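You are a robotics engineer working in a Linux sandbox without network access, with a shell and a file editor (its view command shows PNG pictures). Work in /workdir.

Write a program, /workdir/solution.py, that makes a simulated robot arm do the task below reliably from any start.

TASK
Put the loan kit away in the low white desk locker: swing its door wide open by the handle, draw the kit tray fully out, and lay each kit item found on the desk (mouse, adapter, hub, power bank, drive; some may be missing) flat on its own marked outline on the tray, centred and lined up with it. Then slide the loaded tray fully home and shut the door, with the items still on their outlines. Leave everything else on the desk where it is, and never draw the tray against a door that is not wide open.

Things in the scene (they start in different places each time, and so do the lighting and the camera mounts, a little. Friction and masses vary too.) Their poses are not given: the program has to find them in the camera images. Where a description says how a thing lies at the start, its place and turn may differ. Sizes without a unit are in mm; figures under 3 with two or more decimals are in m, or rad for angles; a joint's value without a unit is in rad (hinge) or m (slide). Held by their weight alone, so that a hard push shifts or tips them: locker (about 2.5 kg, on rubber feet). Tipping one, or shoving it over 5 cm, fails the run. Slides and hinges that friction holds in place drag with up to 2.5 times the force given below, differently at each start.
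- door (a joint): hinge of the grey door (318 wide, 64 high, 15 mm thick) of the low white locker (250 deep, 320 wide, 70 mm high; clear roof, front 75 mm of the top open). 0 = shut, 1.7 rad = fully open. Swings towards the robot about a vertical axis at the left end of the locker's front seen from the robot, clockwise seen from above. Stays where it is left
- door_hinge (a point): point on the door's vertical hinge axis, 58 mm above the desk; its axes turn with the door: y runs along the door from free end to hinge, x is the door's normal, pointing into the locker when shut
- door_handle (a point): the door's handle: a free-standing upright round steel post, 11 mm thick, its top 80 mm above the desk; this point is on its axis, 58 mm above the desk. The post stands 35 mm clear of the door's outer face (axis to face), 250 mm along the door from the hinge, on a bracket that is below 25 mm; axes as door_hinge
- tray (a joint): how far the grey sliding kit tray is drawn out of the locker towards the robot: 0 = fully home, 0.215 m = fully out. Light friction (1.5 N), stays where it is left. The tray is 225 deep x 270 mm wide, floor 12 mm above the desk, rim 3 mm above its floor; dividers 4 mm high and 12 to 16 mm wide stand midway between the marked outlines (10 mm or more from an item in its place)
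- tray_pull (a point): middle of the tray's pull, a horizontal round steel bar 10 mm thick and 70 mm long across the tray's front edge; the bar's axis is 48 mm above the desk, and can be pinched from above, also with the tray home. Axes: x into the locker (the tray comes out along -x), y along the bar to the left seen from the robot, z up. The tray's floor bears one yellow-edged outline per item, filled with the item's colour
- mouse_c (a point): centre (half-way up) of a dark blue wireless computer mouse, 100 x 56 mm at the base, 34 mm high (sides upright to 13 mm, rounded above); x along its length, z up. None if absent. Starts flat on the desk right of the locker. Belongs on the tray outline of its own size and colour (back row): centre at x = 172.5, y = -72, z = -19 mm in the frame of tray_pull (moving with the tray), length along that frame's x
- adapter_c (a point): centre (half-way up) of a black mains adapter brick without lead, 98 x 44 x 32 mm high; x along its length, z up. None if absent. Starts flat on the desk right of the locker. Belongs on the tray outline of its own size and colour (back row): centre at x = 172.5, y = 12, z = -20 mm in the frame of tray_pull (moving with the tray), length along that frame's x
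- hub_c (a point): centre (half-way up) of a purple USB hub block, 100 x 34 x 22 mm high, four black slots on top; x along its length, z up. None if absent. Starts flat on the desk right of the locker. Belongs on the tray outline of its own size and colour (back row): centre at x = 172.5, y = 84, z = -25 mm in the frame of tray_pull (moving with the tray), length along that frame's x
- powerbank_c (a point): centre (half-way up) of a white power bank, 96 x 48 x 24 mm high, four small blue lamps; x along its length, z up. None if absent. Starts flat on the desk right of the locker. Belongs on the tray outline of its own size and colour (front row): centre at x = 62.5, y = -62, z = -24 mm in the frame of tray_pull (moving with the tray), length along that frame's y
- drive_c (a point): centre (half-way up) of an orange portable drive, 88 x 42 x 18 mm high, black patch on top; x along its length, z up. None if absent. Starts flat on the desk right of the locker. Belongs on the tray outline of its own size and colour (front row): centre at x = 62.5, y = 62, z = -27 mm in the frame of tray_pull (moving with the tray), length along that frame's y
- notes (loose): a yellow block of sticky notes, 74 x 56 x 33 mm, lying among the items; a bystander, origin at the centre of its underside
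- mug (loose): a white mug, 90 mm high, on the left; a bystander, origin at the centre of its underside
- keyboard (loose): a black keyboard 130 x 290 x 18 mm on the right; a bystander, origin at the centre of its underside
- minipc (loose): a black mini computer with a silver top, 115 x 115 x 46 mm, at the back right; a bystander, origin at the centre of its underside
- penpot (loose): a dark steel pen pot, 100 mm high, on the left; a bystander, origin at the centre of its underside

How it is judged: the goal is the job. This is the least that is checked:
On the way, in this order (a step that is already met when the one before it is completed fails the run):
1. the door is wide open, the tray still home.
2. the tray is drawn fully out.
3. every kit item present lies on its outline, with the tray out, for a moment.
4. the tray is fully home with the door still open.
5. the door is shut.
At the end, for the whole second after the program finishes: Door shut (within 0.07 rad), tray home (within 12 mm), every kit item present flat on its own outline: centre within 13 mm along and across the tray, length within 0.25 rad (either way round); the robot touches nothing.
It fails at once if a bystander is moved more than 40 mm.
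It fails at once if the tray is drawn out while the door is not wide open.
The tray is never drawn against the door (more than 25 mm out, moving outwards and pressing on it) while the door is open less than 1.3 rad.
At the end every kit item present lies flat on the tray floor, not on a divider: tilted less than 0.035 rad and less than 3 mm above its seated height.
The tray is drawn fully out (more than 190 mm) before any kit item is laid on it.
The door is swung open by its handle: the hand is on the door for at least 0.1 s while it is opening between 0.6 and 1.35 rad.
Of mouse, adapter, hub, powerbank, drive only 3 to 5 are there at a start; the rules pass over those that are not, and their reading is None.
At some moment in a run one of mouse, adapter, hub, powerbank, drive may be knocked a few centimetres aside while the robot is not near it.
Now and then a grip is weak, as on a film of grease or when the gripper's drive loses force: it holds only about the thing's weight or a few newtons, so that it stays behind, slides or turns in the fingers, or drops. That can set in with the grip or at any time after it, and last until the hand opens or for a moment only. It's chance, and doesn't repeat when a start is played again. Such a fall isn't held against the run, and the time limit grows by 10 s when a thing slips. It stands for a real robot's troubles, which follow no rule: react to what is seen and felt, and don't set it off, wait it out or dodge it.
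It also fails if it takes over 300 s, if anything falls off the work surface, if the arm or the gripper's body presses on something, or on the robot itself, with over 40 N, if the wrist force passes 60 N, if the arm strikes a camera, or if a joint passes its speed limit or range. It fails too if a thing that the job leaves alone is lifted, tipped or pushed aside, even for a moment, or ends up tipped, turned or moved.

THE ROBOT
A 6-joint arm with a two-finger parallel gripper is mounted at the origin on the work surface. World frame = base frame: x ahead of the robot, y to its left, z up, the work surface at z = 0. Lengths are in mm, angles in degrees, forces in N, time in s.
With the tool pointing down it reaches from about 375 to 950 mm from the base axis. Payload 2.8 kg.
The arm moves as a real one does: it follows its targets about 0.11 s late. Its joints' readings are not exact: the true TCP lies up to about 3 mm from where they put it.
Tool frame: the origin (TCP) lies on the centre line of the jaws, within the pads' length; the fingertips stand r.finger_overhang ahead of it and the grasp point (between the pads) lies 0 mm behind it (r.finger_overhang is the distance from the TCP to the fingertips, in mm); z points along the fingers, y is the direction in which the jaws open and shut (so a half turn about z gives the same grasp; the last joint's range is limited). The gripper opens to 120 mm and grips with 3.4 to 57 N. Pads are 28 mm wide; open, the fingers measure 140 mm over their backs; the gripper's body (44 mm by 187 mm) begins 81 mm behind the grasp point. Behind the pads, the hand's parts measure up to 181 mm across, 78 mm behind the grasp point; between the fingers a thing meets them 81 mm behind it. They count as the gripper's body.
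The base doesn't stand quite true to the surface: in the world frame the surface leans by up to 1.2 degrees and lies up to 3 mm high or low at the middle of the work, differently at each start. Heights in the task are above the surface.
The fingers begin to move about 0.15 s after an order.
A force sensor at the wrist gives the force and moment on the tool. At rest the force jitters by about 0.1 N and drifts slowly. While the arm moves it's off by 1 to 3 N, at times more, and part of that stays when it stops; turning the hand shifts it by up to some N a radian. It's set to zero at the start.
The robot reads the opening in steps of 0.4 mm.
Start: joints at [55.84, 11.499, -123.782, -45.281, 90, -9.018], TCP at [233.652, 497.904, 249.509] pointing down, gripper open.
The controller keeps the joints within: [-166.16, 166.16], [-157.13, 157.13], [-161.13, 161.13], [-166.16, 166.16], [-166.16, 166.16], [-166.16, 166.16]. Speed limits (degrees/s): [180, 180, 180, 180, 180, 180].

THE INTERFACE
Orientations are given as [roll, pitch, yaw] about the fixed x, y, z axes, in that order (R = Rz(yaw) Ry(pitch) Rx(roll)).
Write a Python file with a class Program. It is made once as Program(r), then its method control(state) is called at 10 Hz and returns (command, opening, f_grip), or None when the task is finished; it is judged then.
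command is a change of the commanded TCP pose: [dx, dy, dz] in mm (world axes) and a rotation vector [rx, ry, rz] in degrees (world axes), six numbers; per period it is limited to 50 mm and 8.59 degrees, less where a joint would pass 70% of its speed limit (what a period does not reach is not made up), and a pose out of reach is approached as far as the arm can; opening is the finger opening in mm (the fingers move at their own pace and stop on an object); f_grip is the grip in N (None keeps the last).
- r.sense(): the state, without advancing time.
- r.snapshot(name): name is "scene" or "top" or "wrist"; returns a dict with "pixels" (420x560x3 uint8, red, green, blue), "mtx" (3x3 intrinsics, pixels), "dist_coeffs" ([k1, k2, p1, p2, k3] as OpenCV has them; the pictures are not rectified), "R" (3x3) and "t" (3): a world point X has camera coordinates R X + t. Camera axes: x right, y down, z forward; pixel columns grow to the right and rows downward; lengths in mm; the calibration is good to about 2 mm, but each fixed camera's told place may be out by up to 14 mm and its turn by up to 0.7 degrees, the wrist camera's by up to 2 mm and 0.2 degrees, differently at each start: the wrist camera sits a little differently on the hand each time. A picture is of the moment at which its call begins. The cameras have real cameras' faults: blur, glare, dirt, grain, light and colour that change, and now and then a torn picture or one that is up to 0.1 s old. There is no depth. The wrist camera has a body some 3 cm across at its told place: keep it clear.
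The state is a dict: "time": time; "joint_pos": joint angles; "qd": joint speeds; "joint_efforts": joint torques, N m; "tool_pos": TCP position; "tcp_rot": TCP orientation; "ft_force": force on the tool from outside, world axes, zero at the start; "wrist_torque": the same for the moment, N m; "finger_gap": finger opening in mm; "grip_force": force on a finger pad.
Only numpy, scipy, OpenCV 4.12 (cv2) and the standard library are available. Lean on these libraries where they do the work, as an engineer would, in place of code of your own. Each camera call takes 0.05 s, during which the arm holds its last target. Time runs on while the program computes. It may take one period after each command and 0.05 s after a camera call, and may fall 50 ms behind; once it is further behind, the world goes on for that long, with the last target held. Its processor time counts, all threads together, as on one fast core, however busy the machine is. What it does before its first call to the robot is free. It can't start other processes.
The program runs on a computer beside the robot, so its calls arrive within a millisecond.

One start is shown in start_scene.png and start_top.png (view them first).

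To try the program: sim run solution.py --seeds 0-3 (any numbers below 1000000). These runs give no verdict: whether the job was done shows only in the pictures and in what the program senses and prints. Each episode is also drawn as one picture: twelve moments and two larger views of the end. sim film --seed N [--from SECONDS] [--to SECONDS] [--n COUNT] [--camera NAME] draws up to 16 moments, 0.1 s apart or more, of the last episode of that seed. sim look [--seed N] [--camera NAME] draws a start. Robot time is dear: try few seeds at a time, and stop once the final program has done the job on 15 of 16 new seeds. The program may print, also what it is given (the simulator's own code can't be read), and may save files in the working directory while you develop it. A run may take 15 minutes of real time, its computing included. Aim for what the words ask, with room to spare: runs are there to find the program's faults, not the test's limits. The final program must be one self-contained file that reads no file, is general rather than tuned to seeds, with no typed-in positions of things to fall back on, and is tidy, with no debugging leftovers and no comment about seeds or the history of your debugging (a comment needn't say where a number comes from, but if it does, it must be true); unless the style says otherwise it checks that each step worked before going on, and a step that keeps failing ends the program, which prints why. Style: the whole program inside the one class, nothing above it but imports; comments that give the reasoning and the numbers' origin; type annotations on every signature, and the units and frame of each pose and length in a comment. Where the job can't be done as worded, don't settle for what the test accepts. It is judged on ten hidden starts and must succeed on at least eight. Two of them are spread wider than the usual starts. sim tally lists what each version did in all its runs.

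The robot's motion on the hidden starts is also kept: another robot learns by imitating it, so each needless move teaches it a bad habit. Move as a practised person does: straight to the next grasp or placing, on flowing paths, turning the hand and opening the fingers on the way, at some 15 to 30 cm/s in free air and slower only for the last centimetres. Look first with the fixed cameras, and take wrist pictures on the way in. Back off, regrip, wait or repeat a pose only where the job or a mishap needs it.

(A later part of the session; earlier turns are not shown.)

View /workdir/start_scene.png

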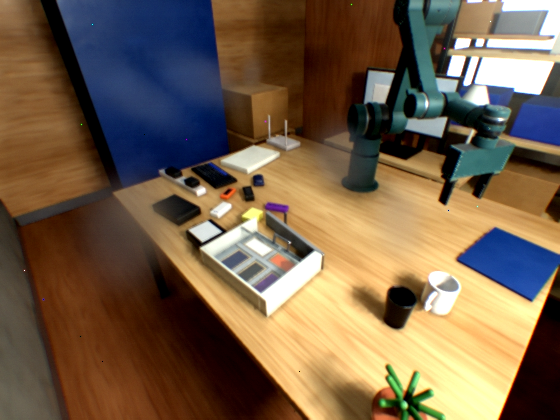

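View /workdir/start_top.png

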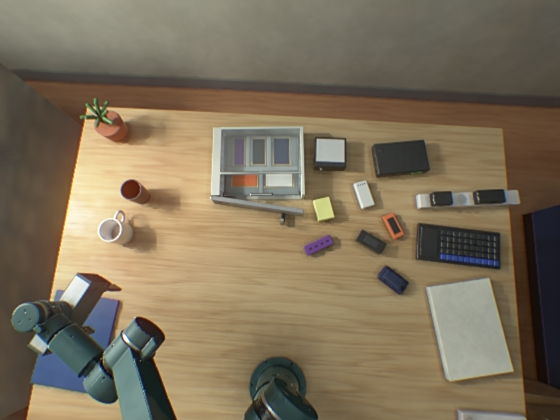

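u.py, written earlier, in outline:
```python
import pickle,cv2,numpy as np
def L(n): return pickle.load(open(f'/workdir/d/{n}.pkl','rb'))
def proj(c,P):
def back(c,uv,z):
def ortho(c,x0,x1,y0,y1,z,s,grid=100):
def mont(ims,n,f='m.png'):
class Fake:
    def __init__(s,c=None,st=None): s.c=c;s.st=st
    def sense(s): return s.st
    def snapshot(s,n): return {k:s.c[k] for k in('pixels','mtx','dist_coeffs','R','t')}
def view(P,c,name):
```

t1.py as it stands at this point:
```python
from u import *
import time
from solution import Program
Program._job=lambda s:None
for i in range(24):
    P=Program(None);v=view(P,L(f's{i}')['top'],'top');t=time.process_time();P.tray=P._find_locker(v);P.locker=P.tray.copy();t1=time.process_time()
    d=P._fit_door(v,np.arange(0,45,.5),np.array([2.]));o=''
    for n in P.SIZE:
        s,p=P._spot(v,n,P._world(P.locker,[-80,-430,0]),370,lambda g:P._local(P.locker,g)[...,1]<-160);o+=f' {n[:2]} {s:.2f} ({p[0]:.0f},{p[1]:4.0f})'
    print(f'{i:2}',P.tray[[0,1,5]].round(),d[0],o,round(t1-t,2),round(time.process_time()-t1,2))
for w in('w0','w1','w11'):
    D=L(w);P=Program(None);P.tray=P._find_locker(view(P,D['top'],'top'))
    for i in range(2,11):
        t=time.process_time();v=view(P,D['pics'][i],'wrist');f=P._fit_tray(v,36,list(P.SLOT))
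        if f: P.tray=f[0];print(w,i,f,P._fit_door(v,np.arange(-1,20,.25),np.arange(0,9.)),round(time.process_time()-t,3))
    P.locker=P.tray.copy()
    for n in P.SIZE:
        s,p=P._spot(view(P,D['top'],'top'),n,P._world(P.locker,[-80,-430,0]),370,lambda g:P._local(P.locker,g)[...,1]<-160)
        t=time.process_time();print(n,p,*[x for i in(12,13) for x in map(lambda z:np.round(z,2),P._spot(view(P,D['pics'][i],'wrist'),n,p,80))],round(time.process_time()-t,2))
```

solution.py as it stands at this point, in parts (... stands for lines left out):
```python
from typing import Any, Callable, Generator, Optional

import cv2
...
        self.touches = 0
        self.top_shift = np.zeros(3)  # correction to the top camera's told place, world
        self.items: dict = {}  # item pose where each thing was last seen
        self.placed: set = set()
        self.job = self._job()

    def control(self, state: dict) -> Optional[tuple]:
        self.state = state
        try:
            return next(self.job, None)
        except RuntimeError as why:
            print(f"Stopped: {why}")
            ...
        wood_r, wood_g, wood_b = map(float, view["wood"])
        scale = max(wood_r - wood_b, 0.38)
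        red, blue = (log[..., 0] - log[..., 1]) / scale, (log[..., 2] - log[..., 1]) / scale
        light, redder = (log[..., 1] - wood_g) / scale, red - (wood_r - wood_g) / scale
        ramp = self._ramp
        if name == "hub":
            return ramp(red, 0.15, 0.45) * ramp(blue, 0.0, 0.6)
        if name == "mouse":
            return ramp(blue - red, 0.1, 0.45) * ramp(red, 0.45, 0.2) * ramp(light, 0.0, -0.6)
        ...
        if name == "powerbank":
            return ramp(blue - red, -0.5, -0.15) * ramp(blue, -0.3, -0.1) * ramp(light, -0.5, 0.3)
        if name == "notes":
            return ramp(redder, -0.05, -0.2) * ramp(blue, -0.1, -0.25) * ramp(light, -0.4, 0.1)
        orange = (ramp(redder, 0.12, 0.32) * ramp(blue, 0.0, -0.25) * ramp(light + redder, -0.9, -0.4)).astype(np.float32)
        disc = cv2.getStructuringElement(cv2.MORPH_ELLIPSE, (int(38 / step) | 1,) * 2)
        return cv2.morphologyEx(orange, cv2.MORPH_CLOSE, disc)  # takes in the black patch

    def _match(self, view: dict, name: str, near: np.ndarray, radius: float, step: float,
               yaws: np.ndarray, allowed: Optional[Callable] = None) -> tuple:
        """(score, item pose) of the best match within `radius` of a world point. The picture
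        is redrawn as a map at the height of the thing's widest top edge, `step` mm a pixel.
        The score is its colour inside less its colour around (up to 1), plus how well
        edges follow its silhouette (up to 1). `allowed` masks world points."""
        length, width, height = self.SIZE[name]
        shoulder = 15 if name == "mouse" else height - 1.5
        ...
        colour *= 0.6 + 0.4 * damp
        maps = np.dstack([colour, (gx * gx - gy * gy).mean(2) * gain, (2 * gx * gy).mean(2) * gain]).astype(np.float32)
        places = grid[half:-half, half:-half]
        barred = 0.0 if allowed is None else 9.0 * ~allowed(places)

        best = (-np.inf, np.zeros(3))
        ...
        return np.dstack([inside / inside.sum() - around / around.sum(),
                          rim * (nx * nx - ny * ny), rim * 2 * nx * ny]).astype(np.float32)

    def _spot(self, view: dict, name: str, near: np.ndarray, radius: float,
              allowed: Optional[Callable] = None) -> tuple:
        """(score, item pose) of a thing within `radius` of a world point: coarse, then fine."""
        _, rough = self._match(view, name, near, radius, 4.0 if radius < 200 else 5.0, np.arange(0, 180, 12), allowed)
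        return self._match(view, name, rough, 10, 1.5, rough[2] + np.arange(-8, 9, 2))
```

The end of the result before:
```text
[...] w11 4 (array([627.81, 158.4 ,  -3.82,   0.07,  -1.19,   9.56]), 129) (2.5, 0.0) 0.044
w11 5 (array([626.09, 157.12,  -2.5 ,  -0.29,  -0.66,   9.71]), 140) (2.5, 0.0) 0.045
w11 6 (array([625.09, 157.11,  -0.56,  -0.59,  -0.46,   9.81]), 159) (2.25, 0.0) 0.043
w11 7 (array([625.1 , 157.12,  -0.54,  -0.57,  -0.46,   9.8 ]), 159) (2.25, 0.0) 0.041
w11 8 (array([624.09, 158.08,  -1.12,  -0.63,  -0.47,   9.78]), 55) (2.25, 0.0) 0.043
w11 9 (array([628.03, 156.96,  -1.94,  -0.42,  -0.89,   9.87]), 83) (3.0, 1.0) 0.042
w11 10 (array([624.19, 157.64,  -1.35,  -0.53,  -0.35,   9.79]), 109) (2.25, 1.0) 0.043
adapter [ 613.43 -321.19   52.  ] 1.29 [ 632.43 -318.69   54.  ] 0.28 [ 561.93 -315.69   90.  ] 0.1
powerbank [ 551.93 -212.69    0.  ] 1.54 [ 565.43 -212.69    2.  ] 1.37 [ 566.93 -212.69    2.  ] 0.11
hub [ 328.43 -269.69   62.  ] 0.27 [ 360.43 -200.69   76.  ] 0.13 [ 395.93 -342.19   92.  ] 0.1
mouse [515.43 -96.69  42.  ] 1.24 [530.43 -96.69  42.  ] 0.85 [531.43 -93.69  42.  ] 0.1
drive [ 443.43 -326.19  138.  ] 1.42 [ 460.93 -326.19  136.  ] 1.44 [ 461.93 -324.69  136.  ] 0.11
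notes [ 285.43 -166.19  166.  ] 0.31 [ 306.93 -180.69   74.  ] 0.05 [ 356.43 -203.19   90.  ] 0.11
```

```bash
cd /workdir; python3 - <<'E'
s=open('solution.py').read()
s=s.replace('red - (wood_r - wood_g) / scale','red - max((wood_r - wood_g) / scale, 0.42)')
s=s.replace('''        if name == "hub":
''','''        if name == "wood":  # lit or in shadow
            return ramp(red - blue, 0.25, 0.55) * ramp(blue, 0.0, -0.15)
        if name == "hub":
''')
s=s.replace('ramp(redder, -0.05, -0.2) * ramp(blue','ramp(red * scale / (wood_r - wood_g), 0.7, 0.35) * ramp(blue')
open('solution.py','w').write(s)
E
cat > t2.py <<'E'
from u import *
from solution import Program
Program._job=lambda s:None
ims=[]
for i in (5,9,11,20,22,6):
    P=Program(None);v=view(P,L(f's{i}')['top'],'top')
    o=ortho(v,200,900,-750,50,25,2.5,0);log=np.log(cv2.GaussianBlur(o[...,::-1].astype('f4'),(0,0),1.1)+10)
    ims+=[o]+[cv2.cvtColor(np.uint8(P._likeness(v,log,n,2.5)*255),8) for n in('wood','mouse','adapter','drive','powerbank')]
mont(ims,6)
E
python3 t2.py
```

View /workdir/m.png

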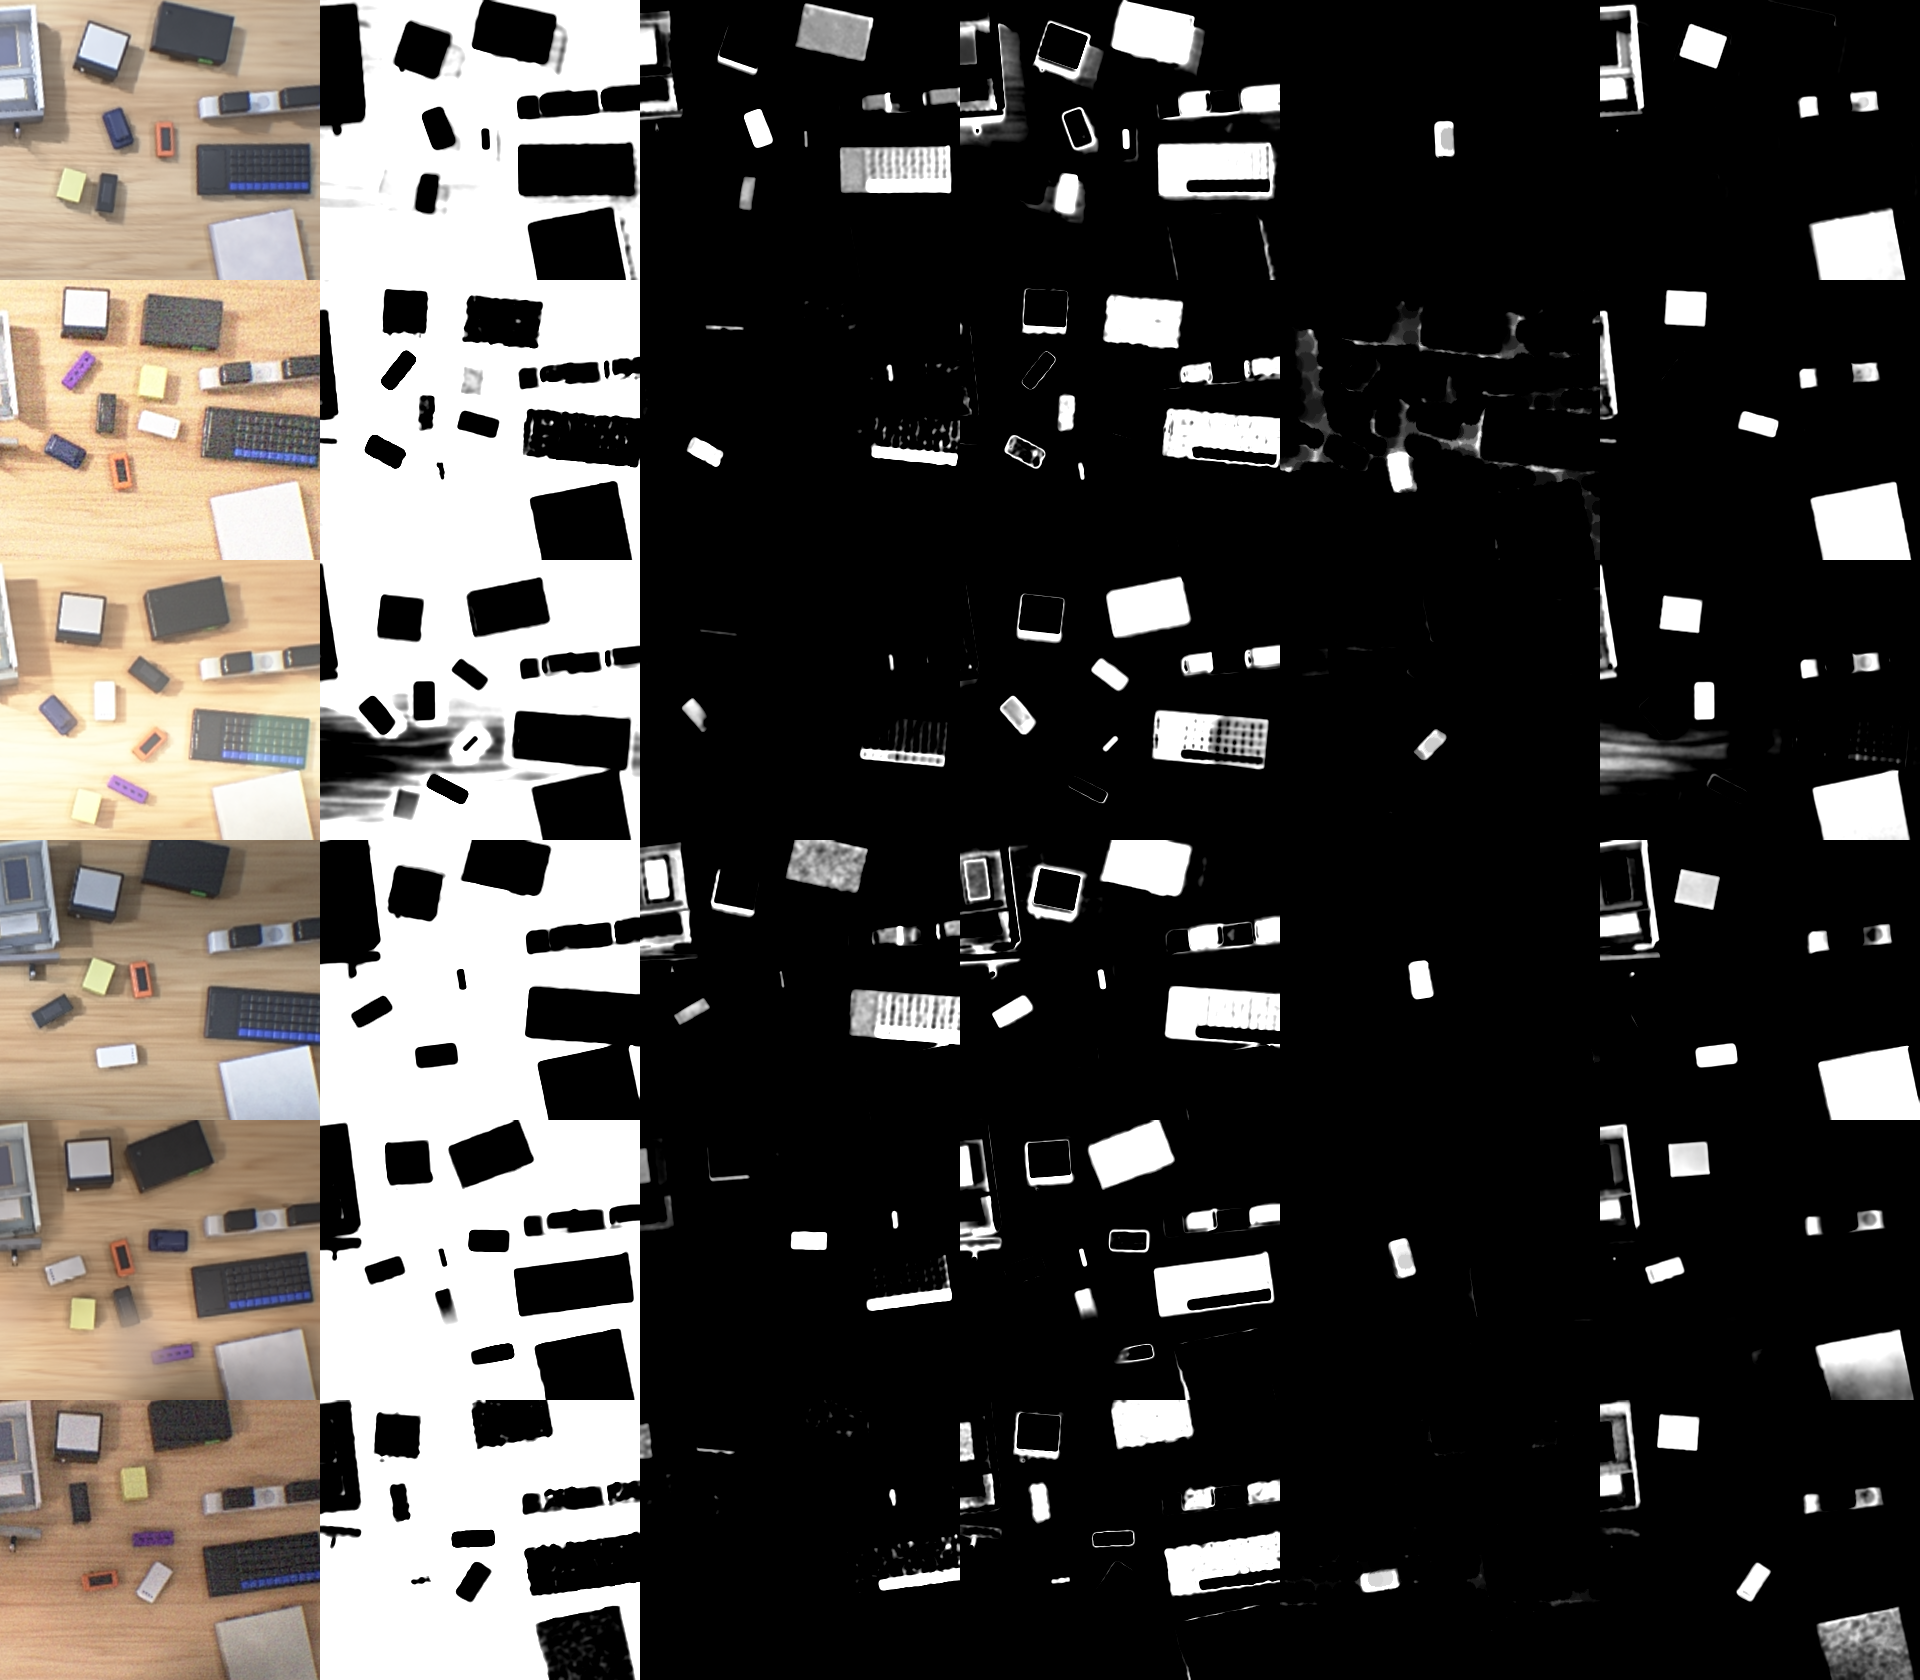

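```bash
cd /workdir; python3 - <<'E'
s=open('solution.py').read()
s=s.replace('''        if name == "wood":  # lit or in shadow
            return ramp(red - blue, 0.25, 0.55) * ramp(blue, 0.0, -0.15)
''','''        if name == "plain":  # black, grey or white, unlike wood in shadow or in glare
            return ramp(red - blue + 0.25 * ramp(light, -0.5, 0.0), 0.6, 0.35)
''')
s=s.replace('''yaws: np.ndarray, allowed: Optional[Callable] = None) -> tuple:''','''yaws: np.ndarray, penalty: Optional[Callable] = None) -> tuple:''')
s=s.replace("(up to 1). `allowed` masks world points.","(up to 1), less a `penalty` of world points.")
s=s.replace("0.0 if allowed is None else 9.0 * ~allowed(places)","0.0 if penalty is None else penalty(places)")
s=s[:s.index('    def _spot(')]
s+='''    def _spot(self, view: dict, name: str, near: np.ndarray, radius: float,
              penalty: Optional[Callable] = None) -> tuple:
        """(score, item pose) of a thing within `radius` of a world point: coarse, then fine."""
        _, rough = self._match(view, name, near, radius, 4.0 if radius < 200 else 5.0, np.arange(0, 180, 12), penalty)
        return self._match(view, name, rough, 10, 1.5, rough[2] + np.arange(-8, 9, 2), penalty)

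    def _shown(self, view: dict, name: str, item: np.ndarray) -> float:
        """The share of a thing's top that a picture would show at an item pose."""
        length, width, height = self.SIZE[name]
        top = self._turn(self._grid(np.zeros(3), 4, 1 / 8) * [length, width, 0], item[2])
        pixels = self._project(view, top + [item[0], item[1], self._support(item) + height])
        return float(self._sample(view["free"], pixels).mean())

    def _clutter(self, view: dict, near: np.ndarray) -> Callable:
        """A penalty for world points that lie on plain things too big to be kit items:
        a plug on a power strip passes for the adapter, the computer's top for the power bank."""
        step = 4.0
        grid = self._grid(np.r_[near[:2], self._desk(near) + 25], 125, step)
        rgb = self._sample(view["pixels"], self._project(view, grid)).astype(np.float32)
        plain = self._likeness(view, np.log(cv2.GaussianBlur(rgb, (0, 0), 1) + 10), "plain", step) > 0.5
        plain = cv2.morphologyEx(np.uint8(plain), cv2.MORPH_CLOSE, np.ones((4, 4), np.uint8))
        _, labels, stats, _ = cv2.connectedComponentsWithStats(plain)
        big = np.float32(plain * (stats[labels, cv2.CC_STAT_AREA] * step ** 2 > 10000))  # a mouse covers 5600
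        depth = 0.9 * cv2.blur(big, (19, 19))
        return lambda points: self._sample(depth, (points[..., :2] - grid[0, 0, :2]) / step)

    def _survey(self, view: dict, least: float) -> Generator:
        """Adds the things not yet known that a fixed camera shows right of the locker with
        a score of `least` or more. It runs beside the motion, one search a period."""
        middle = self._world(self.locker, [-80, -430, 0])
        clutter = self._clutter(view, middle)

        def penalty(points: np.ndarray) -> np.ndarray:
            barred = (self._local(self.locker, points)[..., 1] > -165) | (np.linalg.norm(points, axis=-1) > 930)
            for item in self.items.values():
                barred |= np.linalg.norm(points[..., :2] - item[:2], axis=-1) < 45
            return 9.0 * barred + clutter(points)

        found = {}
        for name in [name for name in self.SIZE if name not in self.items and name not in self.ruled_out]:
            yield
            found[name] = self._spot(view, name, middle, 370, penalty)
        for name in sorted(found, key=lambda name: -found[name][0]):
            score, item = found[name]
            if score >= least and penalty(np.array([[[item[0], item[1], 0]]]))[0, 0] > 5:
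                yield  # a better match has claimed this spot
                score, item = self._spot(view, name, middle, 370, penalty)
            if score >= least:
                self.items[name] = item

    def _track_tray(self, view: dict) -> bool:
        """Moves the tray frame in x and y to where a wrist picture shows the bare outlines."""
        bare = [name for name in self.SLOT if name not in self.placed]
        fit = self._fit_tray(view, 15, bare) if bare else None
        if fit is None:
            return False
        # Compare the frames below the hand, where the picture says most.
        below = np.r_[np.clip(self._local(self.tray, self.pose[:3])[:2], [60, -80], [170, 80]), self.TRAY_FLOOR]
        was = self._world(self.tray, below)
        self.tray[:2] += self._seen_at(view, self._world(fit[0], [below]), was[2])[0] - was[:2]
        return True

    def _check_placed(self) -> bool:
        """Takes a wrist picture and strikes off the placed items that it shows are not on
        their outlines (the dividers begin 10 mm away). True if there are none such."""
        view, count = self._look("wrist"), len(self.placed)
        for name in sorted(self.placed):
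            slot = self._slot(name)
            if self._shown(view, name, slot) < 0.8:
                continue
            for again in (False, True):  # one torn or late picture must not cost a regrip
                view = self._look("wrist") if again else view
                score, item = (self._spot(view, name, slot, 70) if again else
                               self._match(view, name, slot, 15, 1.5, slot[2] + np.arange(-12, 13, 4)))
                off = np.abs(self._turn(np.r_[item[:2] - slot[:2], 0], -slot[2]))
                turn = abs(self._half_turn(item[2] - slot[2]))
                self._dbg("check", name, score, off, turn)
                if score > 0.5 and off[0] < 8.5 and off[1] + 0.8 * turn < 10:
                    break
            else:
                print(f"The {name} is off its outline.")
                self.placed.discard(name)
                self.items[name] = item
        return len(self.placed) == count

    # -------------------------------------------------------------------- motion

    def _step(self, pose: np.ndarray) -> Generator:
        """Commands a hand pose for one period. Where the elbow would fold to its limit, the
        fingers lean in towards the base just enough to keep the wrist within reach."""
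        pose = self.pose + np.clip(pose - self.pose, [-35, -35, -35, -8.2], [35, 35, 35, 8.2])
        radius = np.hypot(*pose[:2])
        # Link lengths fitted to the joint readings; 152 mm from shoulder to joint 4 leaves
        # joint 3 two degrees inside its range.
        tilts = np.radians(np.arange(0, 30, 0.05))
        out = np.sqrt((radius + 229 * np.sin(tilts)) ** 2 - 86 ** 2) - 200 * np.cos(tilts)
        up = pose[2] + 229 * np.cos(tilts) + 200 * np.sin(tilts) - 330
        tilt = tilts[np.argmax(np.hypot(out, up) >= 152)] * np.array([-pose[1], pose[0], 0]) / radius
        rot = Rotation.from_rotvec(self.lean + tilt) * Rotation.from_euler("xz", [180, pose[3]], degrees=True)
        turn = (rot * self.rot.inv()).as_rotvec(degrees=True)
        turn *= 8.5 / max(np.linalg.norm(turn), 8.5)
        command = np.r_[pose[:3] - self.pose[:3], turn]
        self.pose, self.rot = pose, Rotation.from_rotvec(turn, degrees=True) * self.rot
        yield command, self.opening, self.grip

    def _hold(self, periods: int) -> Generator:
        """Keeps the hand still."""
        for _ in range(periods):
            yield from self._step(self.pose)

    def _arc(self, goal: np.ndarray, lift: float, apex: float, drop: float,
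             via: Optional[np.ndarray] = None) -> np.ndarray:
        """Hand poses from here to a goal: straight up to `lift`, on a curve over `apex` (and
        by the world point `via`), straight down from `drop`; heights of the TCP above the
        desk. The hand turns on the curve."""
        start, here, there = self.pose, self._desk(self.pose), self._desk(goal)
        low = max(start[2], here + lift)
        knots = [[*start[:2], low], [*start[:2], max(low, here + apex)],
                 [*goal[:2], there + apex], [*goal[:2], max(goal[2], there + drop)]]
        if via is not None:
            knots.insert(2, [*via[:2], self._desk(via) + apex])
        curve = BSpline(np.r_[0, 0, np.linspace(0, 1, len(knots) - 1), 1, 1], knots, 2)(np.linspace(0, 1, 150))
        run = np.r_[0, np.cumsum(np.linalg.norm(np.diff(curve, axis=0), axis=1) + 1e-6)]
        rate = np.interp(run / run[-1], [0, 0.15, 0.8, 0.95], [0, 1, 1, 0])
        share = np.cumsum(rate * np.gradient(run))
        curve = np.c_[curve, start[3] + (goal[3] - start[3]) * share / share[-1]]
        return np.vstack([np.linspace(start, curve[0], 20), curve, np.linspace(curve[-1], goal, 30)])

    def _pace(self, path: np.ndarray, speed: float, end_speed: float = 0.0) -> tuple:
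        """(hand poses, mm still to go), one per period, along a path: within the limits on
        speed, turn rate and acceleration, and slow over the last centimetres."""
        chords = np.linalg.norm(np.diff(path, axis=0) * [1, 1, 1, 0.3], axis=1)
        path, chords = path[np.r_[True, chords > 1e-3]], chords[chords > 1e-3]
        if len(chords) < 2:
            return path[-1:], np.zeros(1)
        run = np.r_[0, np.cumsum(chords)]
        slope = np.gradient(path, run, axis=0)
        bend = np.linalg.norm(np.gradient(slope[:, :3], run, axis=0), axis=1)
        limit = np.minimum(np.minimum(speed, 35 + 2.6 * (run[-1] - run)),
                           np.minimum(self.TURN_RATE / (np.abs(slope[:, 3]) + 1e-6),
                                      np.sqrt(1.5 * self.ACCEL / (bend + 1e-6)) + 30))
        limit[0], limit[-1] = 0, end_speed
        for i, chord in enumerate(chords):
            limit[i + 1] = min(limit[i + 1], np.sqrt(limit[i] ** 2 + 2 * self.ACCEL * chord))
        for i, chord in reversed(list(enumerate(chords))):
            limit[i] = min(limit[i], np.sqrt(limit[i + 1] ** 2 + 2 * self.ACCEL * chord))
        times = np.r_[0, np.cumsum(2 * chords / (limit[1:] + limit[:-1]))]
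        ticks = np.linspace(0, times[-1], int(np.ceil(times[-1] / self.DT)) + 1)[1:]
        return np.array([np.interp(ticks, times, c) for c in path.T]).T, run[-1] - np.interp(ticks, times, run)

    def _move(self, path: np.ndarray, aim: Optional[Callable] = None, marks: tuple = (),
              carry_on: Optional[Callable] = None, end_speed: float = 0.0) -> Generator:
        """Follows a path through free air. As the distance to go passes each of `marks`,
        aim(last) takes a picture and gives a better goal pose, which is blended in, or None
        to give up. carry_on(mm gone, mm to go) is asked every period. Returns "done",
        "given up", or "touched" if the hand met something on the way down."""
        poses, togo = self._pace(path, self.SPEED, end_speed)
        marks, wanted, shift = list(marks), np.zeros(4), np.zeros(4)
        forces = [self.state["ft_force"][2]]
        i = 0
        while i < len(poses):
            if carry_on is not None and not carry_on(togo[0] - togo[i], togo[i]):
                return "given up"
            if marks and togo[i] < marks[0]:
                marks.pop(0)
                goal = aim(not marks)
                if goal is None:
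                    return "given up"
                wanted = goal - path[-1]
            forces.append(self.state["ft_force"][2])
            if i > 4 and forces[-1] - np.median(forces[-9:]) > 8:  # motion alone reads up to 4 N
                yield from self._step(np.r_[self.state["tool_pos"] + [0, 0, 1], self.pose[3]])
                return "touched"
            shift += np.clip(0.6 * (wanted - shift), [-14, -14, -14, -5], [14, 14, 14, 5])
            # A late, large correction is finished before the fingers go down beside a thing.
            waiting = 0 < i and togo[i] < 45 and np.abs(wanted - shift).max() > 3
            yield from self._step(poses[i - waiting] + shift)
            i += not waiting
        return "done"

    def _close(self, grip: float) -> Generator:
        """Shuts the fingers and returns the gap at which they stop."""
        self.opening, self.grip = 0.0, grip
        yield from self._hold(2)
        for _ in range(10):
            gap = self.state["finger_gap"]
            yield from self._hold(1)
            if abs(gap - self.state["finger_gap"]) < 0.9 or self.state["grip_force"] > 0.8 * grip:
                break
        return self.state["finger_gap"]

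    def _release(self, opening: float) -> Generator:
        """Opens the fingers and waits until they have let go."""
        gap, self.opening = self.state["finger_gap"], opening
        for _ in range(8):
            yield from self._hold(1)
            if self.state["finger_gap"] > min(gap + 4, opening - 1):
                break

    def _guide(self, path: np.ndarray, speed: float) -> Generator:
        """Leads a held handle along a path, giving way to forces across the path so as not to
        shove the locker. It ends early at a stop. Returns whether the handle is still held."""
        poses, togo = self._pace(path - path[0] + self.pose, speed)
        error, whole = path[0] - self.pose, togo[0] + 1
        zero, give, drags = np.array(self.state["ft_force"]), np.zeros(4), [0.0]
        ahead = np.gradient(np.vstack([self.pose, poses])[:, :3], axis=0)[1:]
        for i in [*range(len(poses)), -1, -1]:  # two more periods for the arm to catch up
            if self.state["finger_gap"] < 6:
                return False
            along = ahead[i] / (np.linalg.norm(ahead[i]) + 1e-9)
            force = self.state["ft_force"] - zero
            drags.append(-force @ along)
            if drags[-1] > 18 or (togo[i] < 15 and drags[-1] > np.median(drags) + 5):
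                self._dbg("stop", togo[i], drags[-4:])
                yield from self._step(np.r_[self.state["tool_pos"][:2], self.pose[2:]])
                break
            across = force + drags[-1] * along
            give[:3] += np.clip(0.08 * (across - np.clip(across, -3, 3)), -1, 1)  # mm a period per N
            yield from self._step(poses[i] + give + error * (1 - togo[i] / whole))
        self._dbg("guide", give, np.median(drags), max(drags), self.state["finger_gap"])
        return 6 < self.state["finger_gap"] < 16

    # ------------------------------------------------------------- door and tray

    def _first_look(self) -> Generator:
        """Finds the locker and the door's angle in the top camera and starts the survey."""
        for _ in range(self.TRIES):
            view = self._look("top")
            frame = self._find_locker(view)
            if frame is not None:
                self.tray, self.locker = frame, frame.copy()
                self.door, _ = self._fit_door(view, np.arange(0, 45, 0.5), np.zeros(1))
                self.chore = self._survey(view, 0.6)
                return
            yield from self._hold(2)
        raise RuntimeError("the locker is not to be seen")

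    def _reach_post_first(self) -> Generator:
        """Goes to the post, measuring the locker and the door in wrist pictures on the way."""
        frames, weights, posts = [], [], []
        before = self._world(self.tray, [125, 0, 0])

        def aim(last: bool) -> Optional[np.ndarray]:
            view = self._look("wrist")
            fit = self._fit_tray(view, 12 if len(frames) > 1 else 42, list(self.SLOT))
            if fit is not None and fit[1] > 45:
                frames.append(fit[0])
                weights.append(fit[1] * len(frames) ** 2)  # later pictures are nearer and steadier
                usual = np.abs(np.array(frames) - np.median(frames, 0))[:, :3].max(1) < 4
                self.tray = fit[0]
                posts.append(self._fit_door(view, np.arange(max(self.door - 10, -1), self.door + 10, 0.25), np.arange(9.0)))
                self.tray = np.average(frames, 0, np.array(weights) * (usual + 1e-3))
                self.door, drawn = np.median(posts[-3:], 0)
                self.locker = np.r_[self._world(self.tray, [drawn, 0, 0]), self.tray[3:]]
                self.lean = np.cross([0, 0, 1], self._axes(self.tray)[:, 2])
            self._dbg("first", fit, posts[-1:])
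            return None if last and not frames else self._post_pose(self.door)

        self.opening = 32.0  # the finger's back then clears the door by 9 mm
        result = yield from self._move(self._arc(self._post_pose(self.door), 105, 245, 115), aim, (235, 185, 140, 100, 65))
        # The wrist camera's view of the locker also tells the top camera's error.
        error = np.r_[(self._world(self.tray, [125, 0, 0]) - before)[:2], 0]
        self.top_shift += error
        self.items = {name: item + error for name, item in self.items.items()}
        return result

    def _reach_post(self) -> Generator:
        """Goes to the post once the locker is known, checking the door's angle on the way."""
        angles = [self.door]

        def aim(last: bool) -> np.ndarray:
            angles.append(self._fit_door(self._look("wrist"), angles[0] + np.arange(-10, 10, 0.25),
                                         np.array([self._drawn()]))[0])
            self.door = float(np.median(angles))
            self._dbg("door", angles)
            return self._post_pose(self.door)

        self.opening = 32.0
        return (yield from self._move(self._arc(self._post_pose(self.door), 90, 160, 110), aim, (110, 65)))

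    def _swing_door(self, angle: float) -> Generator:
        """Swings the door to an angle by its post. The post still in the fingers at the end of
        the arc shows that the door came along."""
        for _ in range(self.TRIES):
            reach = self._reach_post_first if angle > 45 > self.door else self._reach_post
            if (yield from reach()) != "done":
                continue
            if 8 < (yield from self._close(12.0)) < 15:
                self._dbg("post", self.state["ft_force"], self.state["tool_pos"] - self.pose[:3])
                held = yield from self._guide(np.array([self._post_pose(a) for a in np.linspace(self.door, angle, 120)]), 210)
                self.door = self._door_at(self.state["tool_pos"])
                self._dbg("door now", self.door, self.state["ft_force"])
                if held and abs(self.door - angle) < (5 if angle > 45 else 2):
                    yield from self._release(30.0)
                    return
            print("The door did not follow the hand.")
            yield from self._release(32.0)
            yield from self._rise(230)
            self.door, _ = self._fit_door(self._look("wrist"), np.arange(-1, 99, 0.25), np.array([self._drawn()]))
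        raise RuntimeError(f"the door would not swing to {angle:.0f} degrees")

    def _rise(self, height: float) -> Generator:
        """Lifts the hand to a height above the desk."""
        goal = np.r_[self.pose[:2], self._desk(self.pose) + height, self.pose[3]]
        yield from self._move(np.linspace(self.pose, goal, 40))

    def _slide_tray(self, travel: float) -> Generator:
        """One try at sliding the tray by its pull until it is `travel` out. The jaws close
        along the slide, so a pad pushes the bar. Returns whether the tray got there."""
        pull = [0, 0, self.PULL_Z + 1]
        yaw = min(self._yaws(self.tray, self.tray[5] + 90), key=lambda yaw: abs(yaw - self.pose[3]))
        checks = [90, 150, 210] if self.placed else []  # mm gone

        def aim(last: bool) -> np.ndarray:
            self._track_tray(self._look("wrist"))
            self._dbg("pull", self._local(self.locker, self.tray[:3]))
            return np.r_[self._world(self.tray, pull), yaw]

        def carry_on(gone: float, togo: float) -> bool:
            return not (checks and gone > checks[0] and checks.pop(0)) or self._check_placed()

        path = self._arc(np.r_[self._world(self.tray, pull), yaw], 65 if self.placed else 98, 175, 95)
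        if (yield from self._approach(path, 34.0, aim, (110, 65), carry_on)) != "done":
            return False
        held = 7 < (yield from self._close(15.0)) < 14
        if held:
            self._dbg("bar", self.state["ft_force"], self.state["tool_pos"] - self.pose[:3])
            start, inward = np.array(self.state["tool_pos"]), self._axes(self.locker)[:, 0]
            goal = self.pose + np.r_[inward * (self._drawn() - travel), 0]
            held = yield from self._guide(np.linspace(self.pose, goal, 80), 170)
            self.tray[:3] += inward * ((self.state["tool_pos"] - start) @ inward)
            self._dbg("drawn", self._drawn(), self.state["ft_force"])
        yield from self._release(30.0)
        if not held:
            print("The tray did not follow the hand.")
            yield from self._rise(230)
            fit = self._fit_tray(self._look("wrist"), 120, list(self.SLOT))
            if fit is not None:
                self.tray[:3] = fit[0][:3]
        return held and abs(self._drawn() - travel) < 7

    # --------------------------------------------------------------------- items

    def _approach(self, path: np.ndarray, opening: float, aim: Callable, marks: tuple,
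                  carry_on: Callable) -> Generator:
        """A _move that sets the fingers' opening once they are clear of what they left."""
        def on_the_way(gone: float, togo: float) -> bool:
            if gone > 55 or togo < 110:
                self.opening = opening
            return carry_on(gone, togo)

        return (yield from self._move(path, aim, marks, on_the_way))

    def _finger_room(self, name: str, along: float) -> float:
        """The free space beside an item, up to 26 mm, for fingers `along` its length."""
        item, half = self.items[name], self.SIZE[name][1] / 2
        shapes = [self._turn(self._rectangle(*self.SIZE[other]), at[2])[:, :2] + at[:2]
                  for other, at in self.items.items() if other != name]
        shapes.append(self._world(self.locker, self._rectangle(250, 10, 0) + [118, -145, 0])[:, :2])  # right wall
        shapes.append(self._world(self.tray, self._rectangle(10, 80, 0))[:, :2])  # pull
        for room in range(2, 26, 2):
            corners = [[along + x, side * (half + room), 0] for x in (-15, 0, 15) for side in (-1, 1)]
            for point in self._turn(corners, item[2])[:, :2] + item[:2]:
                if any(cv2.pointPolygonTest(np.float32(shape), tuple(point), False) > 0 for shape in shapes):
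                    return room
        return 26

    def _pick(self, name: str) -> Generator:
        """Grips an item across its width. Returns the hold: (TCP's offset from the item's
        centre along the hand's x, TCP's height above its underside), or None."""
        width, height = self.SIZE[name][1:]
        along = max((0, -8, 8, -16, 16, -24, 24), key=lambda a: min(self._finger_room(name, a), 20) - abs(a) / 6)
        gap = np.clip(self._finger_room(name, along) - 14, 4, 10)  # each side; a finger is 10 mm thick
        # Fingertips above the tray's 4 mm dividers, with the pads on the upright sides.
        above = self.r.finger_overhang + (6.0 if name in ("mouse", "drive") else 8.5)
        first, slot = self.items[name], self._slot(name)
        yaw = min(self._yaws(first, first[2]), key=lambda yaw: abs(yaw - self.pose[3])
                  + min(abs(yaw - end) for end in self._yaws(slot, slot[2])))
        along *= np.cos(np.radians(yaw - first[2]))
        seen, checks = [], [75] if self.placed else []

        def grasp() -> np.ndarray:
            item = self.items[name]
            turn = yaw + self._half_turn(item[2] - yaw)
            return np.r_[self._turn([along, 0, above], turn) + [item[0], item[1], self._support(item)], turn]

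        def aim(last: bool) -> Optional[np.ndarray]:
            view = self._look("wrist")
            score, item = self._spot(view, name, self.items[name], 40 if seen else 90)
            self._dbg("aim", name, score, item, self._shown(view, name, item), self.items[name])
            if score > 0.65 and self._shown(view, name, item) > 0.7:
                if not seen and self._is_twin(view, name, item, score):
                    return None
                seen.append(np.r_[item[:2], yaw + self._half_turn(item[2] - yaw)])
                self.items[name] = np.median(seen[-3:], 0) if len(seen) > 2 else seen[-1]
            if last and not seen:
                self.lost.add(name)
                return None
            return grasp()

        def carry_on(gone: float, togo: float) -> bool:
            return not (checks and gone > checks[0] and checks.pop(0)) or self._check_placed()

        base = self._support(first) - self._desk(first)
        path = self._clear_arc(grasp(), 68, base + 150, base + 70, self.r.finger_overhang, 45)
        result = yield from self._approach(path, width + 2 * gap, aim, (190, 130, 90, 60), carry_on)
        self._dbg("pick", name, result, along, gap, self.state["ft_force"])
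        if result == "touched":
            tips = self.state["tool_pos"][2] - self.r.finger_overhang - self._support(self.items[name])
            if tips > min(12, height - 7):  # on top of something
                self.lost.add(name)
                return None
            yield from self._step(self.pose + [0, 0, 4, 0])
            above = self.r.finger_overhang + 5
        elif result != "done":
            return None
        closed = yield from self._close(25.0)
        self._dbg("closed", closed, self.state["grip_force"], self.state["ft_force"], self.state["tool_pos"] - self.pose[:3])
        if abs(closed - width) < 5:
            return along, above
        print(f"The fingers missed the {name}.")
        yield from self._release(width + 2 * gap)
        self.lost.add(name)
        return None

    def _is_twin(self, view: dict, name: str, item: np.ndarray, score: float) -> bool:
        """From afar the mouse and the adapter look alike. If a wrist picture shows that the
        thing at an item pose is the other one, swaps their records and returns True."""
        twin = {"mouse": "adapter", "adapter": "mouse"}.get(name)
        if twin is None or {name, twin} & self.handled:
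            return False
        if self._match(view, twin, item, 10, 1.5, item[2] + np.arange(-4, 5, 4))[0] < score + 0.1:
            return False
        del self.items[name]
        if twin in self.items:
            self.items[name] = self.items[twin]
        self.items[twin] = item
        return True

    def _clear_arc(self, goal: np.ndarray, lift: float, apex: float, drop: float, below: float,
                   radius: float, via: Optional[np.ndarray] = None) -> np.ndarray:
        """An _arc, raised where a load that hangs `below` the TCP and spreads `radius` around it
        would come within 10 mm of the top of the locker's right wall or roof, or of the pull."""
        for _ in range(12):
            path = self._arc(goal, lift, apex, drop, via)
            x, y, z = self._local(self.locker, path[:, :3]).T
            wall = np.hypot(np.minimum(x + 8, 0), y + 145) < radius + 5
            roof = (x > 65 - radius) & (np.abs(y) < 150)
            pull = np.hypot(x + self._drawn(), np.maximum(np.abs(y) - 35, 0)) < radius
            top = np.where(wall | roof, self.LOCKER_TOP, np.where(pull, self.PULL_Z + 5, -np.inf))
            gone, togo = (np.linalg.norm(path[:, :2] - end[:2], axis=1) for end in (path[0], goal))
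            low = (z - below < top + 10) & (gone > 6) & (togo > 6)
            if not low.any():
                break
            lift += 6 * (low & (gone < togo)).any()
            drop += 6 * (low & (gone >= togo)).any()
            apex = max(apex, lift + 25, drop + 25)
        return path

    def _place(self, name: str, along: float, above: float) -> Generator:
        """Carries the held item to its outline, sets it down by feel and lets go."""
        width, origin = self.SIZE[name][1], self.items[name]
        yaw = min(self._yaws(self._slot(name), self._slot(name)[2]), key=lambda yaw: abs(yaw - self.pose[3]))
        margin = 2.0 if self.touches else 4.0  # the descent is by feel from this far above the floor
        trail = [self.state["tool_pos"]]

        def goal() -> np.ndarray:
            slot = self._slot(name)
            return np.r_[self._turn([along, 0, above + margin], yaw) + [slot[0], slot[1], self._support(slot)], yaw]

        def aim(last: bool) -> np.ndarray:
            ok = self._track_tray(self._look("wrist"))
            self._dbg("slot", ok, self._local(self.locker, self.tray[:3]))
            return goal()

        def holding(gone: float = 0.0, togo: float = 0.0) -> bool:
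            trail.append(self.state["tool_pos"])
            return self.state["finger_gap"] > width - 7

        # From beside the locker, go round its front corner: nothing is carried over the locker.
        (x0, y0, _), (x1, y1, _) = self._local(self.locker, [self.pose[:3], goal()[:3]])
        crosses = y0 < -150 and np.interp(-150, [y0, y1], [x0, x1]) > -30
        via = self._world(self.locker, [-65, max(y0, -200), 0]) if crosses else None
        path = self._clear_arc(goal(), above + 42, above + 80, above + 50, above, 56, via)
        result = yield from self._move(path, aim, (50,), holding, 12.0)
        if result == "done":
            zero = self.state["ft_force"][2]
            for _ in range(14):
                if self.state["ft_force"][2] - zero > 3.5 or not holding():
                    break
                zero = min(zero, self.state["ft_force"][2] + 1)
                yield from self._step(self.pose - [0, 0, 1.2, 0])
        early = self.state["tool_pos"][2] - (goal()[2] - margin)
        self._dbg("place", name, result, early, self.state["ft_force"], self.state["tool_pos"] - self.pose[:3], self.state["finger_gap"])
        if not holding():
            print(f"The {name} slipped from the fingers.")
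            self.items[name] = np.r_[trail[-5:][0][:2], self.pose[3]]  # it fell before the fingers shut
            self.lost.add(name)
            return
        self.opening = width + 9.0
        yield from self._step(np.r_[self.pose[:2], self.state["tool_pos"][2], self.pose[3]])
        self.placed.add(name)
        self.items[name] = self._slot(name)
        # Meeting the floor early means that the desk at the pick-up lay lower than thought.
        lever = origin[:2] - self.pose[:2]
        if abs(early) < 7 and np.linalg.norm(lever) > 150:
            self.touches += 1
            self.slope -= early * lever / (lever @ lever + 150 ** 2) / self.touches
        self._refresh()
        yield from self._release(width + 9.0)

    def _waiting(self) -> list:
        """The kit items still to be placed, in order; those hemmed in by others come last."""
        names = [name for name in self.SLOT if name in self.items and name not in self.placed]
        return sorted(names, key=lambda name: (name not in self.handled, self._finger_room(name, 0) < 18))

    def _refresh(self) -> None:
        """With the arm over the tray the top camera sees the desk: follows the next item, in
        case it was knocked aside, and looks again for any that glare has hidden so far."""
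        view = self._look("top")
        for name in self._waiting()[:1]:
            score, item = self._spot(view, name, self.items[name], 90, self._clutter(view, self.items[name]))
            self._dbg("refresh", name, score, item, self.items[name])
            if score > 0.8:
                self.items[name] = item
        self.chore = self._survey(view, 0.95)

    def _find_again(self, name: str) -> Generator:
        """Looks down on where an item was lost, from higher up if need be."""
        self.lost.discard(name)
        near = self.items[name]
        for height, radius in ((150, 110), (300, 240)):
            goal = np.r_[near[:2], self._desk(near) + height, self.pose[3]]
            path = self._arc(goal, 75, height, height)
            yield from self._move(path, carry_on=self._open_when_high)
            yield from self._hold(1)
            view = self._look("wrist")
            score, item = self._spot(view, name, near, radius)
            self._dbg("again", name, score, item)
            if score > 0.75:
                self.items[name] = item
                return
        if name in self.handled:
            raise RuntimeError(f"the {name} is lost")
        print(f"What looked like the {name} is something else.")
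        self.ruled_out.add(name)
        del self.items[name]

    def _open_when_high(self, gone: float, togo: float) -> bool:
        """Takes the fingers out of the wrist camera's view once they are above everything."""
        if self.pose[2] - self._desk(self.pose) > self.POST_TOP + 20:
            self.opening = 110.0
        return True

    def _load(self) -> Generator:
        """Puts every kit item that is not on its outline there."""
        while self._waiting():
            name = self._waiting()[0]
            if name in self.lost:
                yield from self._find_again(name)
                continue
            self.attempts[name] += 1
            if self.attempts[name] > self.TRIES + 2:
                raise RuntimeError(f"the {name} could not be put on its outline")
            hold = yield from self._pick(name)
            if hold is not None:
                self.handled.add(name)
                yield from self._place(name, *hold)

    def _job(self) -> Generator:
        """The whole task."""
        yield from self._first_look()
        yield from self._swing_door(self.DOOR_OPEN)
        self._dbg("items", self.items, self.top_shift)
        for _ in range(self.TRIES):
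            if (yield from self._slide_tray(self.STROKE - 1)):
                break
        else:
            raise RuntimeError("the tray would not come out")
        self._refresh()
        for _ in range(self.TRIES):
            yield from self._load()
            if (yield from self._slide_tray(0.0)):
                break
        else:
            raise RuntimeError("the tray would not go home")
        yield from self._swing_door(0.0)
        yield from self._rise(125)
        print(f"Put away: {', '.join(sorted(self.placed))}.")

    def _dbg(self, *a):
        pass
'''
s=s.replace('''        self.placed: set = set()
''','''        self.placed: set = set()  # items on their outlines
        self.handled: set = set()  # items that have been in the fingers
        self.lost: set = set()  # items that must be looked for before the next try
        self.ruled_out: set = set()  # sightings that a close look did not bear out
        self.attempts = dict.fromkeys(self.SLOT, 0)
        self.chore: Iterator = iter(())  # picture work that is spread over the periods
''').replace('Generator, Optional','Generator, Iterator, Optional').replace('''        self.state = state
        try''','''        self.state = state
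        next(self.chore, None)
        try''')
open('solution.py','w').write(s)
E
cat > dev.py <<'E'
import sys,pickle,numpy as np
sys.path.insert(0,'/workdir')
import solution
np.set_printoptions(precision=1,suppress=True,linewidth=200)
def fm(a):
    if isinstance(a,(float,np.floating)): return f'{a:.2f}'
    if isinstance(a,(list,tuple)): return '('+' '.join(map(fm,a))+')'
    if isinstance(a,dict): return ' '.join(k+fm(v) for k,v in a.items())
    return str(a)
class Program(solution.Program):
    def __init__(s,r):
        super().__init__(r);s.L=[];s.V=[];s.T=[]
    def _dbg(s,*a): s.T.append(f"{s.state['time']:.1f} #{len(s.V)-1} "+' '.join(map(fm,a)))
    def _look(s,c):
        st=s.r.sense();v=super()._look(c);s.V.append(dict({k:v[k] for k in('pixels','mtx','dist_coeffs','R','t')},st=st,cam=c,tray=s.tray.copy(),locker=s.locker.copy(),slope=s.slope.copy(),items=dict(s.items),placed=set(s.placed)));return v
    def control(s,st):
        try: o=super().control(st)
        except Exception:
            import traceback;print(traceback.format_exc());o=None
        s.L.append((st,s.pose.copy(),s.opening))
        if o is None:
            s._look('wrist');s._look('top');s._look('scene')
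            k=int(abs(s.V[0]['t'][0]*1000))%100000
            pickle.dump(dict(L=s.L,V=s.V),open(f'/workdir/d/k{k}.pkl','wb'));open(f'/workdir/d/k{k}.txt','w').write('\n'.join(s.T)+'\n');print('KEY',k)
        return o
E
cat > run.sh <<'E'
#!/bin/bash
cd /workdir; sim run ${2:-dev.py} --seeds $1 > l; grep -v -E 'KEY|printed' l
awk '/^seed [0-9]+:/{s=$2;gsub(":","",s)} /KEY/{print "mv d/k"$2".pkl d/r"s".pkl; mv d/k"$2".txt d/r"s".txt"}' l | sh
E
chmod +x run.sh
cat > t1.py <<'E'
from u import *
from solution import Program
tr='hmd ahmdp hmdp hmdp ahmp amd ahdp ahp hmdp ahmdp mdp ahmdp amp ahdp ahmp amp mdp hmp ahmdp hmd adp ahmdp ahmdp hmdp'.split()
class Q(Program):
    def _spot(s,v,n,*a):
        r=super()._spot(v,n,*a);s.o[n]=r[0];return r
for i in range(24):
    o=''
    for cam in('top','scene'):
        P=Q(None);P.o={};v=view(P,L(f's{i}')['top'],'top');P.tray=P._find_locker(v);P.locker=P.tray.copy()
        list(P._survey(view(P,L(f's{i}')[cam],cam),.6));o+=' | '+' '.join((n[0].upper() if n[0] in tr[i]+'n' else n[0])+f'{s:5.2f}' for n,s in P.o.items())+(' ok ' if {n[0] for n in P.items}==set(tr[i]+'n') else ' BAD')
    print(f'{i:2}',o)
E
OPENBLAS_NUM_THREADS=1 python3 t1.py
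```

```text
 0  | a 1.01 p 0.66 H 1.20 M 1.08 D 1.06 N 1.35 BAD | a 0.81 p 0.84 H 1.24 M 1.08 D 0.49 N 0.82 BAD
 1  | A 1.27 P 1.24 H 1.22 M 1.11 D 1.04 N 1.23 ok  | A 1.15 P 0.97 H 1.26 M 1.18 D 1.00 N 1.09 ok 
 2  | a 1.00 P 1.20 H 1.19 M 0.97 D 1.04 N 1.30 BAD | a 0.59 P 1.04 H 1.22 M 0.94 D 0.92 N 0.71 ok 
 3  | a 0.99 P 1.32 H 1.24 M 1.03 D 1.04 N 1.45 BAD | a 0.87 P 1.22 H 1.27 M 0.60 D 1.08 N 0.85 BAD
 4  | A 1.15 P 1.27 H 1.21 M 1.02 d 0.40 N 0.96 ok  | A 1.06 P 1.22 H 0.57 M 1.28 d 0.50 N 0.78 BAD
 5  | A 1.02 p 0.42 h 0.31 M 1.18 D 0.95 N 1.28 ok  | A 0.88 p 0.64 h 0.52 M 1.14 D 0.97 N 1.12 BAD
 6  | A 1.26 P 1.28 H 1.25 m 0.34 D 0.79 N 1.28 ok  | A 0.78 P 0.97 H 1.30 m 0.48 D 0.90 N 1.07 ok 
 7  | A 1.22 P 1.32 H 1.23 m 0.30 d 0.41 N 1.32 ok  | A 1.16 P 1.08 H 1.32 m 0.42 d 0.48 N 1.10 ok 
 8  | a 0.97 P 1.35 H 1.20 M 1.05 D 1.02 N 1.33 BAD | a 0.97 P 1.00 H 0.76 M 1.02 D 1.07 N 0.73 BAD
 9  | A 1.05 P 1.24 H 1.19 M 1.02 D 0.73 N 1.21 ok  | A 1.11 P 1.14 H 1.22 M 0.44 D 1.12 N 0.81 BAD
10  | a 0.43 P 1.34 h 0.30 M 1.08 D 1.01 N 1.35 ok  | a 0.94 P 1.09 h 0.37 M 1.06 D 1.12 N 1.17 BAD
11  | A 1.20 P 1.18 H 1.18 M 0.66 D 0.83 N 0.72 ok  | A 1.20 P 0.84 H 1.34 M 0.50 D 0.93 N 1.03 BAD
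12  | A 1.21 P 1.37 h 0.33 M 0.90 d 0.40 N 1.42 ok  | A 1.14 P 1.19 h 0.41 M 0.31 d 0.38 N 0.81 BAD
13  | A 1.17 P 1.27 H 1.16 m 0.33 D 0.97 N 1.38 ok  | A 0.58 P 1.10 H 1.22 m 0.20 D 1.17 N 0.78 BAD
14  | A 1.23 P 1.28 H 1.20 M 1.11 d 0.36 N 1.27 ok  | A 0.74 P 1.08 H 1.20 M 1.00 d 0.53 N 0.77 ok 
15  | A 1.24 P 1.32 h 0.35 M 0.34 d 0.41 N 1.41 BAD | A 1.22 P 1.07 h 0.63 M 0.46 d 0.52 N 1.17 BAD
16  | a 0.93 P 1.32 h 0.26 M 0.97 D 0.97 N 1.33 BAD | a 0.58 P 1.11 h 0.26 M 0.93 D 0.96 N 1.12 ok 
17  | a 0.98 P 1.39 H 1.24 M 1.06 d 0.40 N 1.32 BAD | a 0.65 P 1.16 H 1.25 M 1.00 d 0.45 N 0.61 BAD
18  | A 1.19 P 1.27 H 1.22 M 1.04 D 0.93 N 1.31 ok  | A 1.19 P 0.96 H 1.18 M 0.81 D 1.05 N 1.00 ok 
19  | a 0.93 p 0.71 H 1.19 M 1.03 D 0.97 N 0.25 BAD | a 0.85 p 0.93 H 0.76 M 0.96 D 1.12 N 0.74 BAD
20  | A 0.37 P 1.30 h 0.24 m 0.35 D 1.02 N 1.30 BAD | A 1.27 P 1.06 h 0.35 m 0.46 D 0.92 N 1.19 ok 
21  | A 1.14 P 1.36 H 1.20 M 1.11 D 1.09 N 1.27 ok  | A 1.12 P 0.90 H 0.88 M 0.72 D 0.55 N 1.07 BAD
22  | A 0.96 P 1.21 H 0.98 M 1.14 D 0.90 N 1.33 ok  | A 0.53 P 0.70 H 1.21 M 0.80 D 0.76 N 0.70 BAD
23  | a 0.97 P 1.31 H 1.24 M 0.87 D 0.95 N 1.38 BAD | a 1.09 P 0.99 H 1.27 M 1.08 D 0.97 N 1.11 BAD
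```

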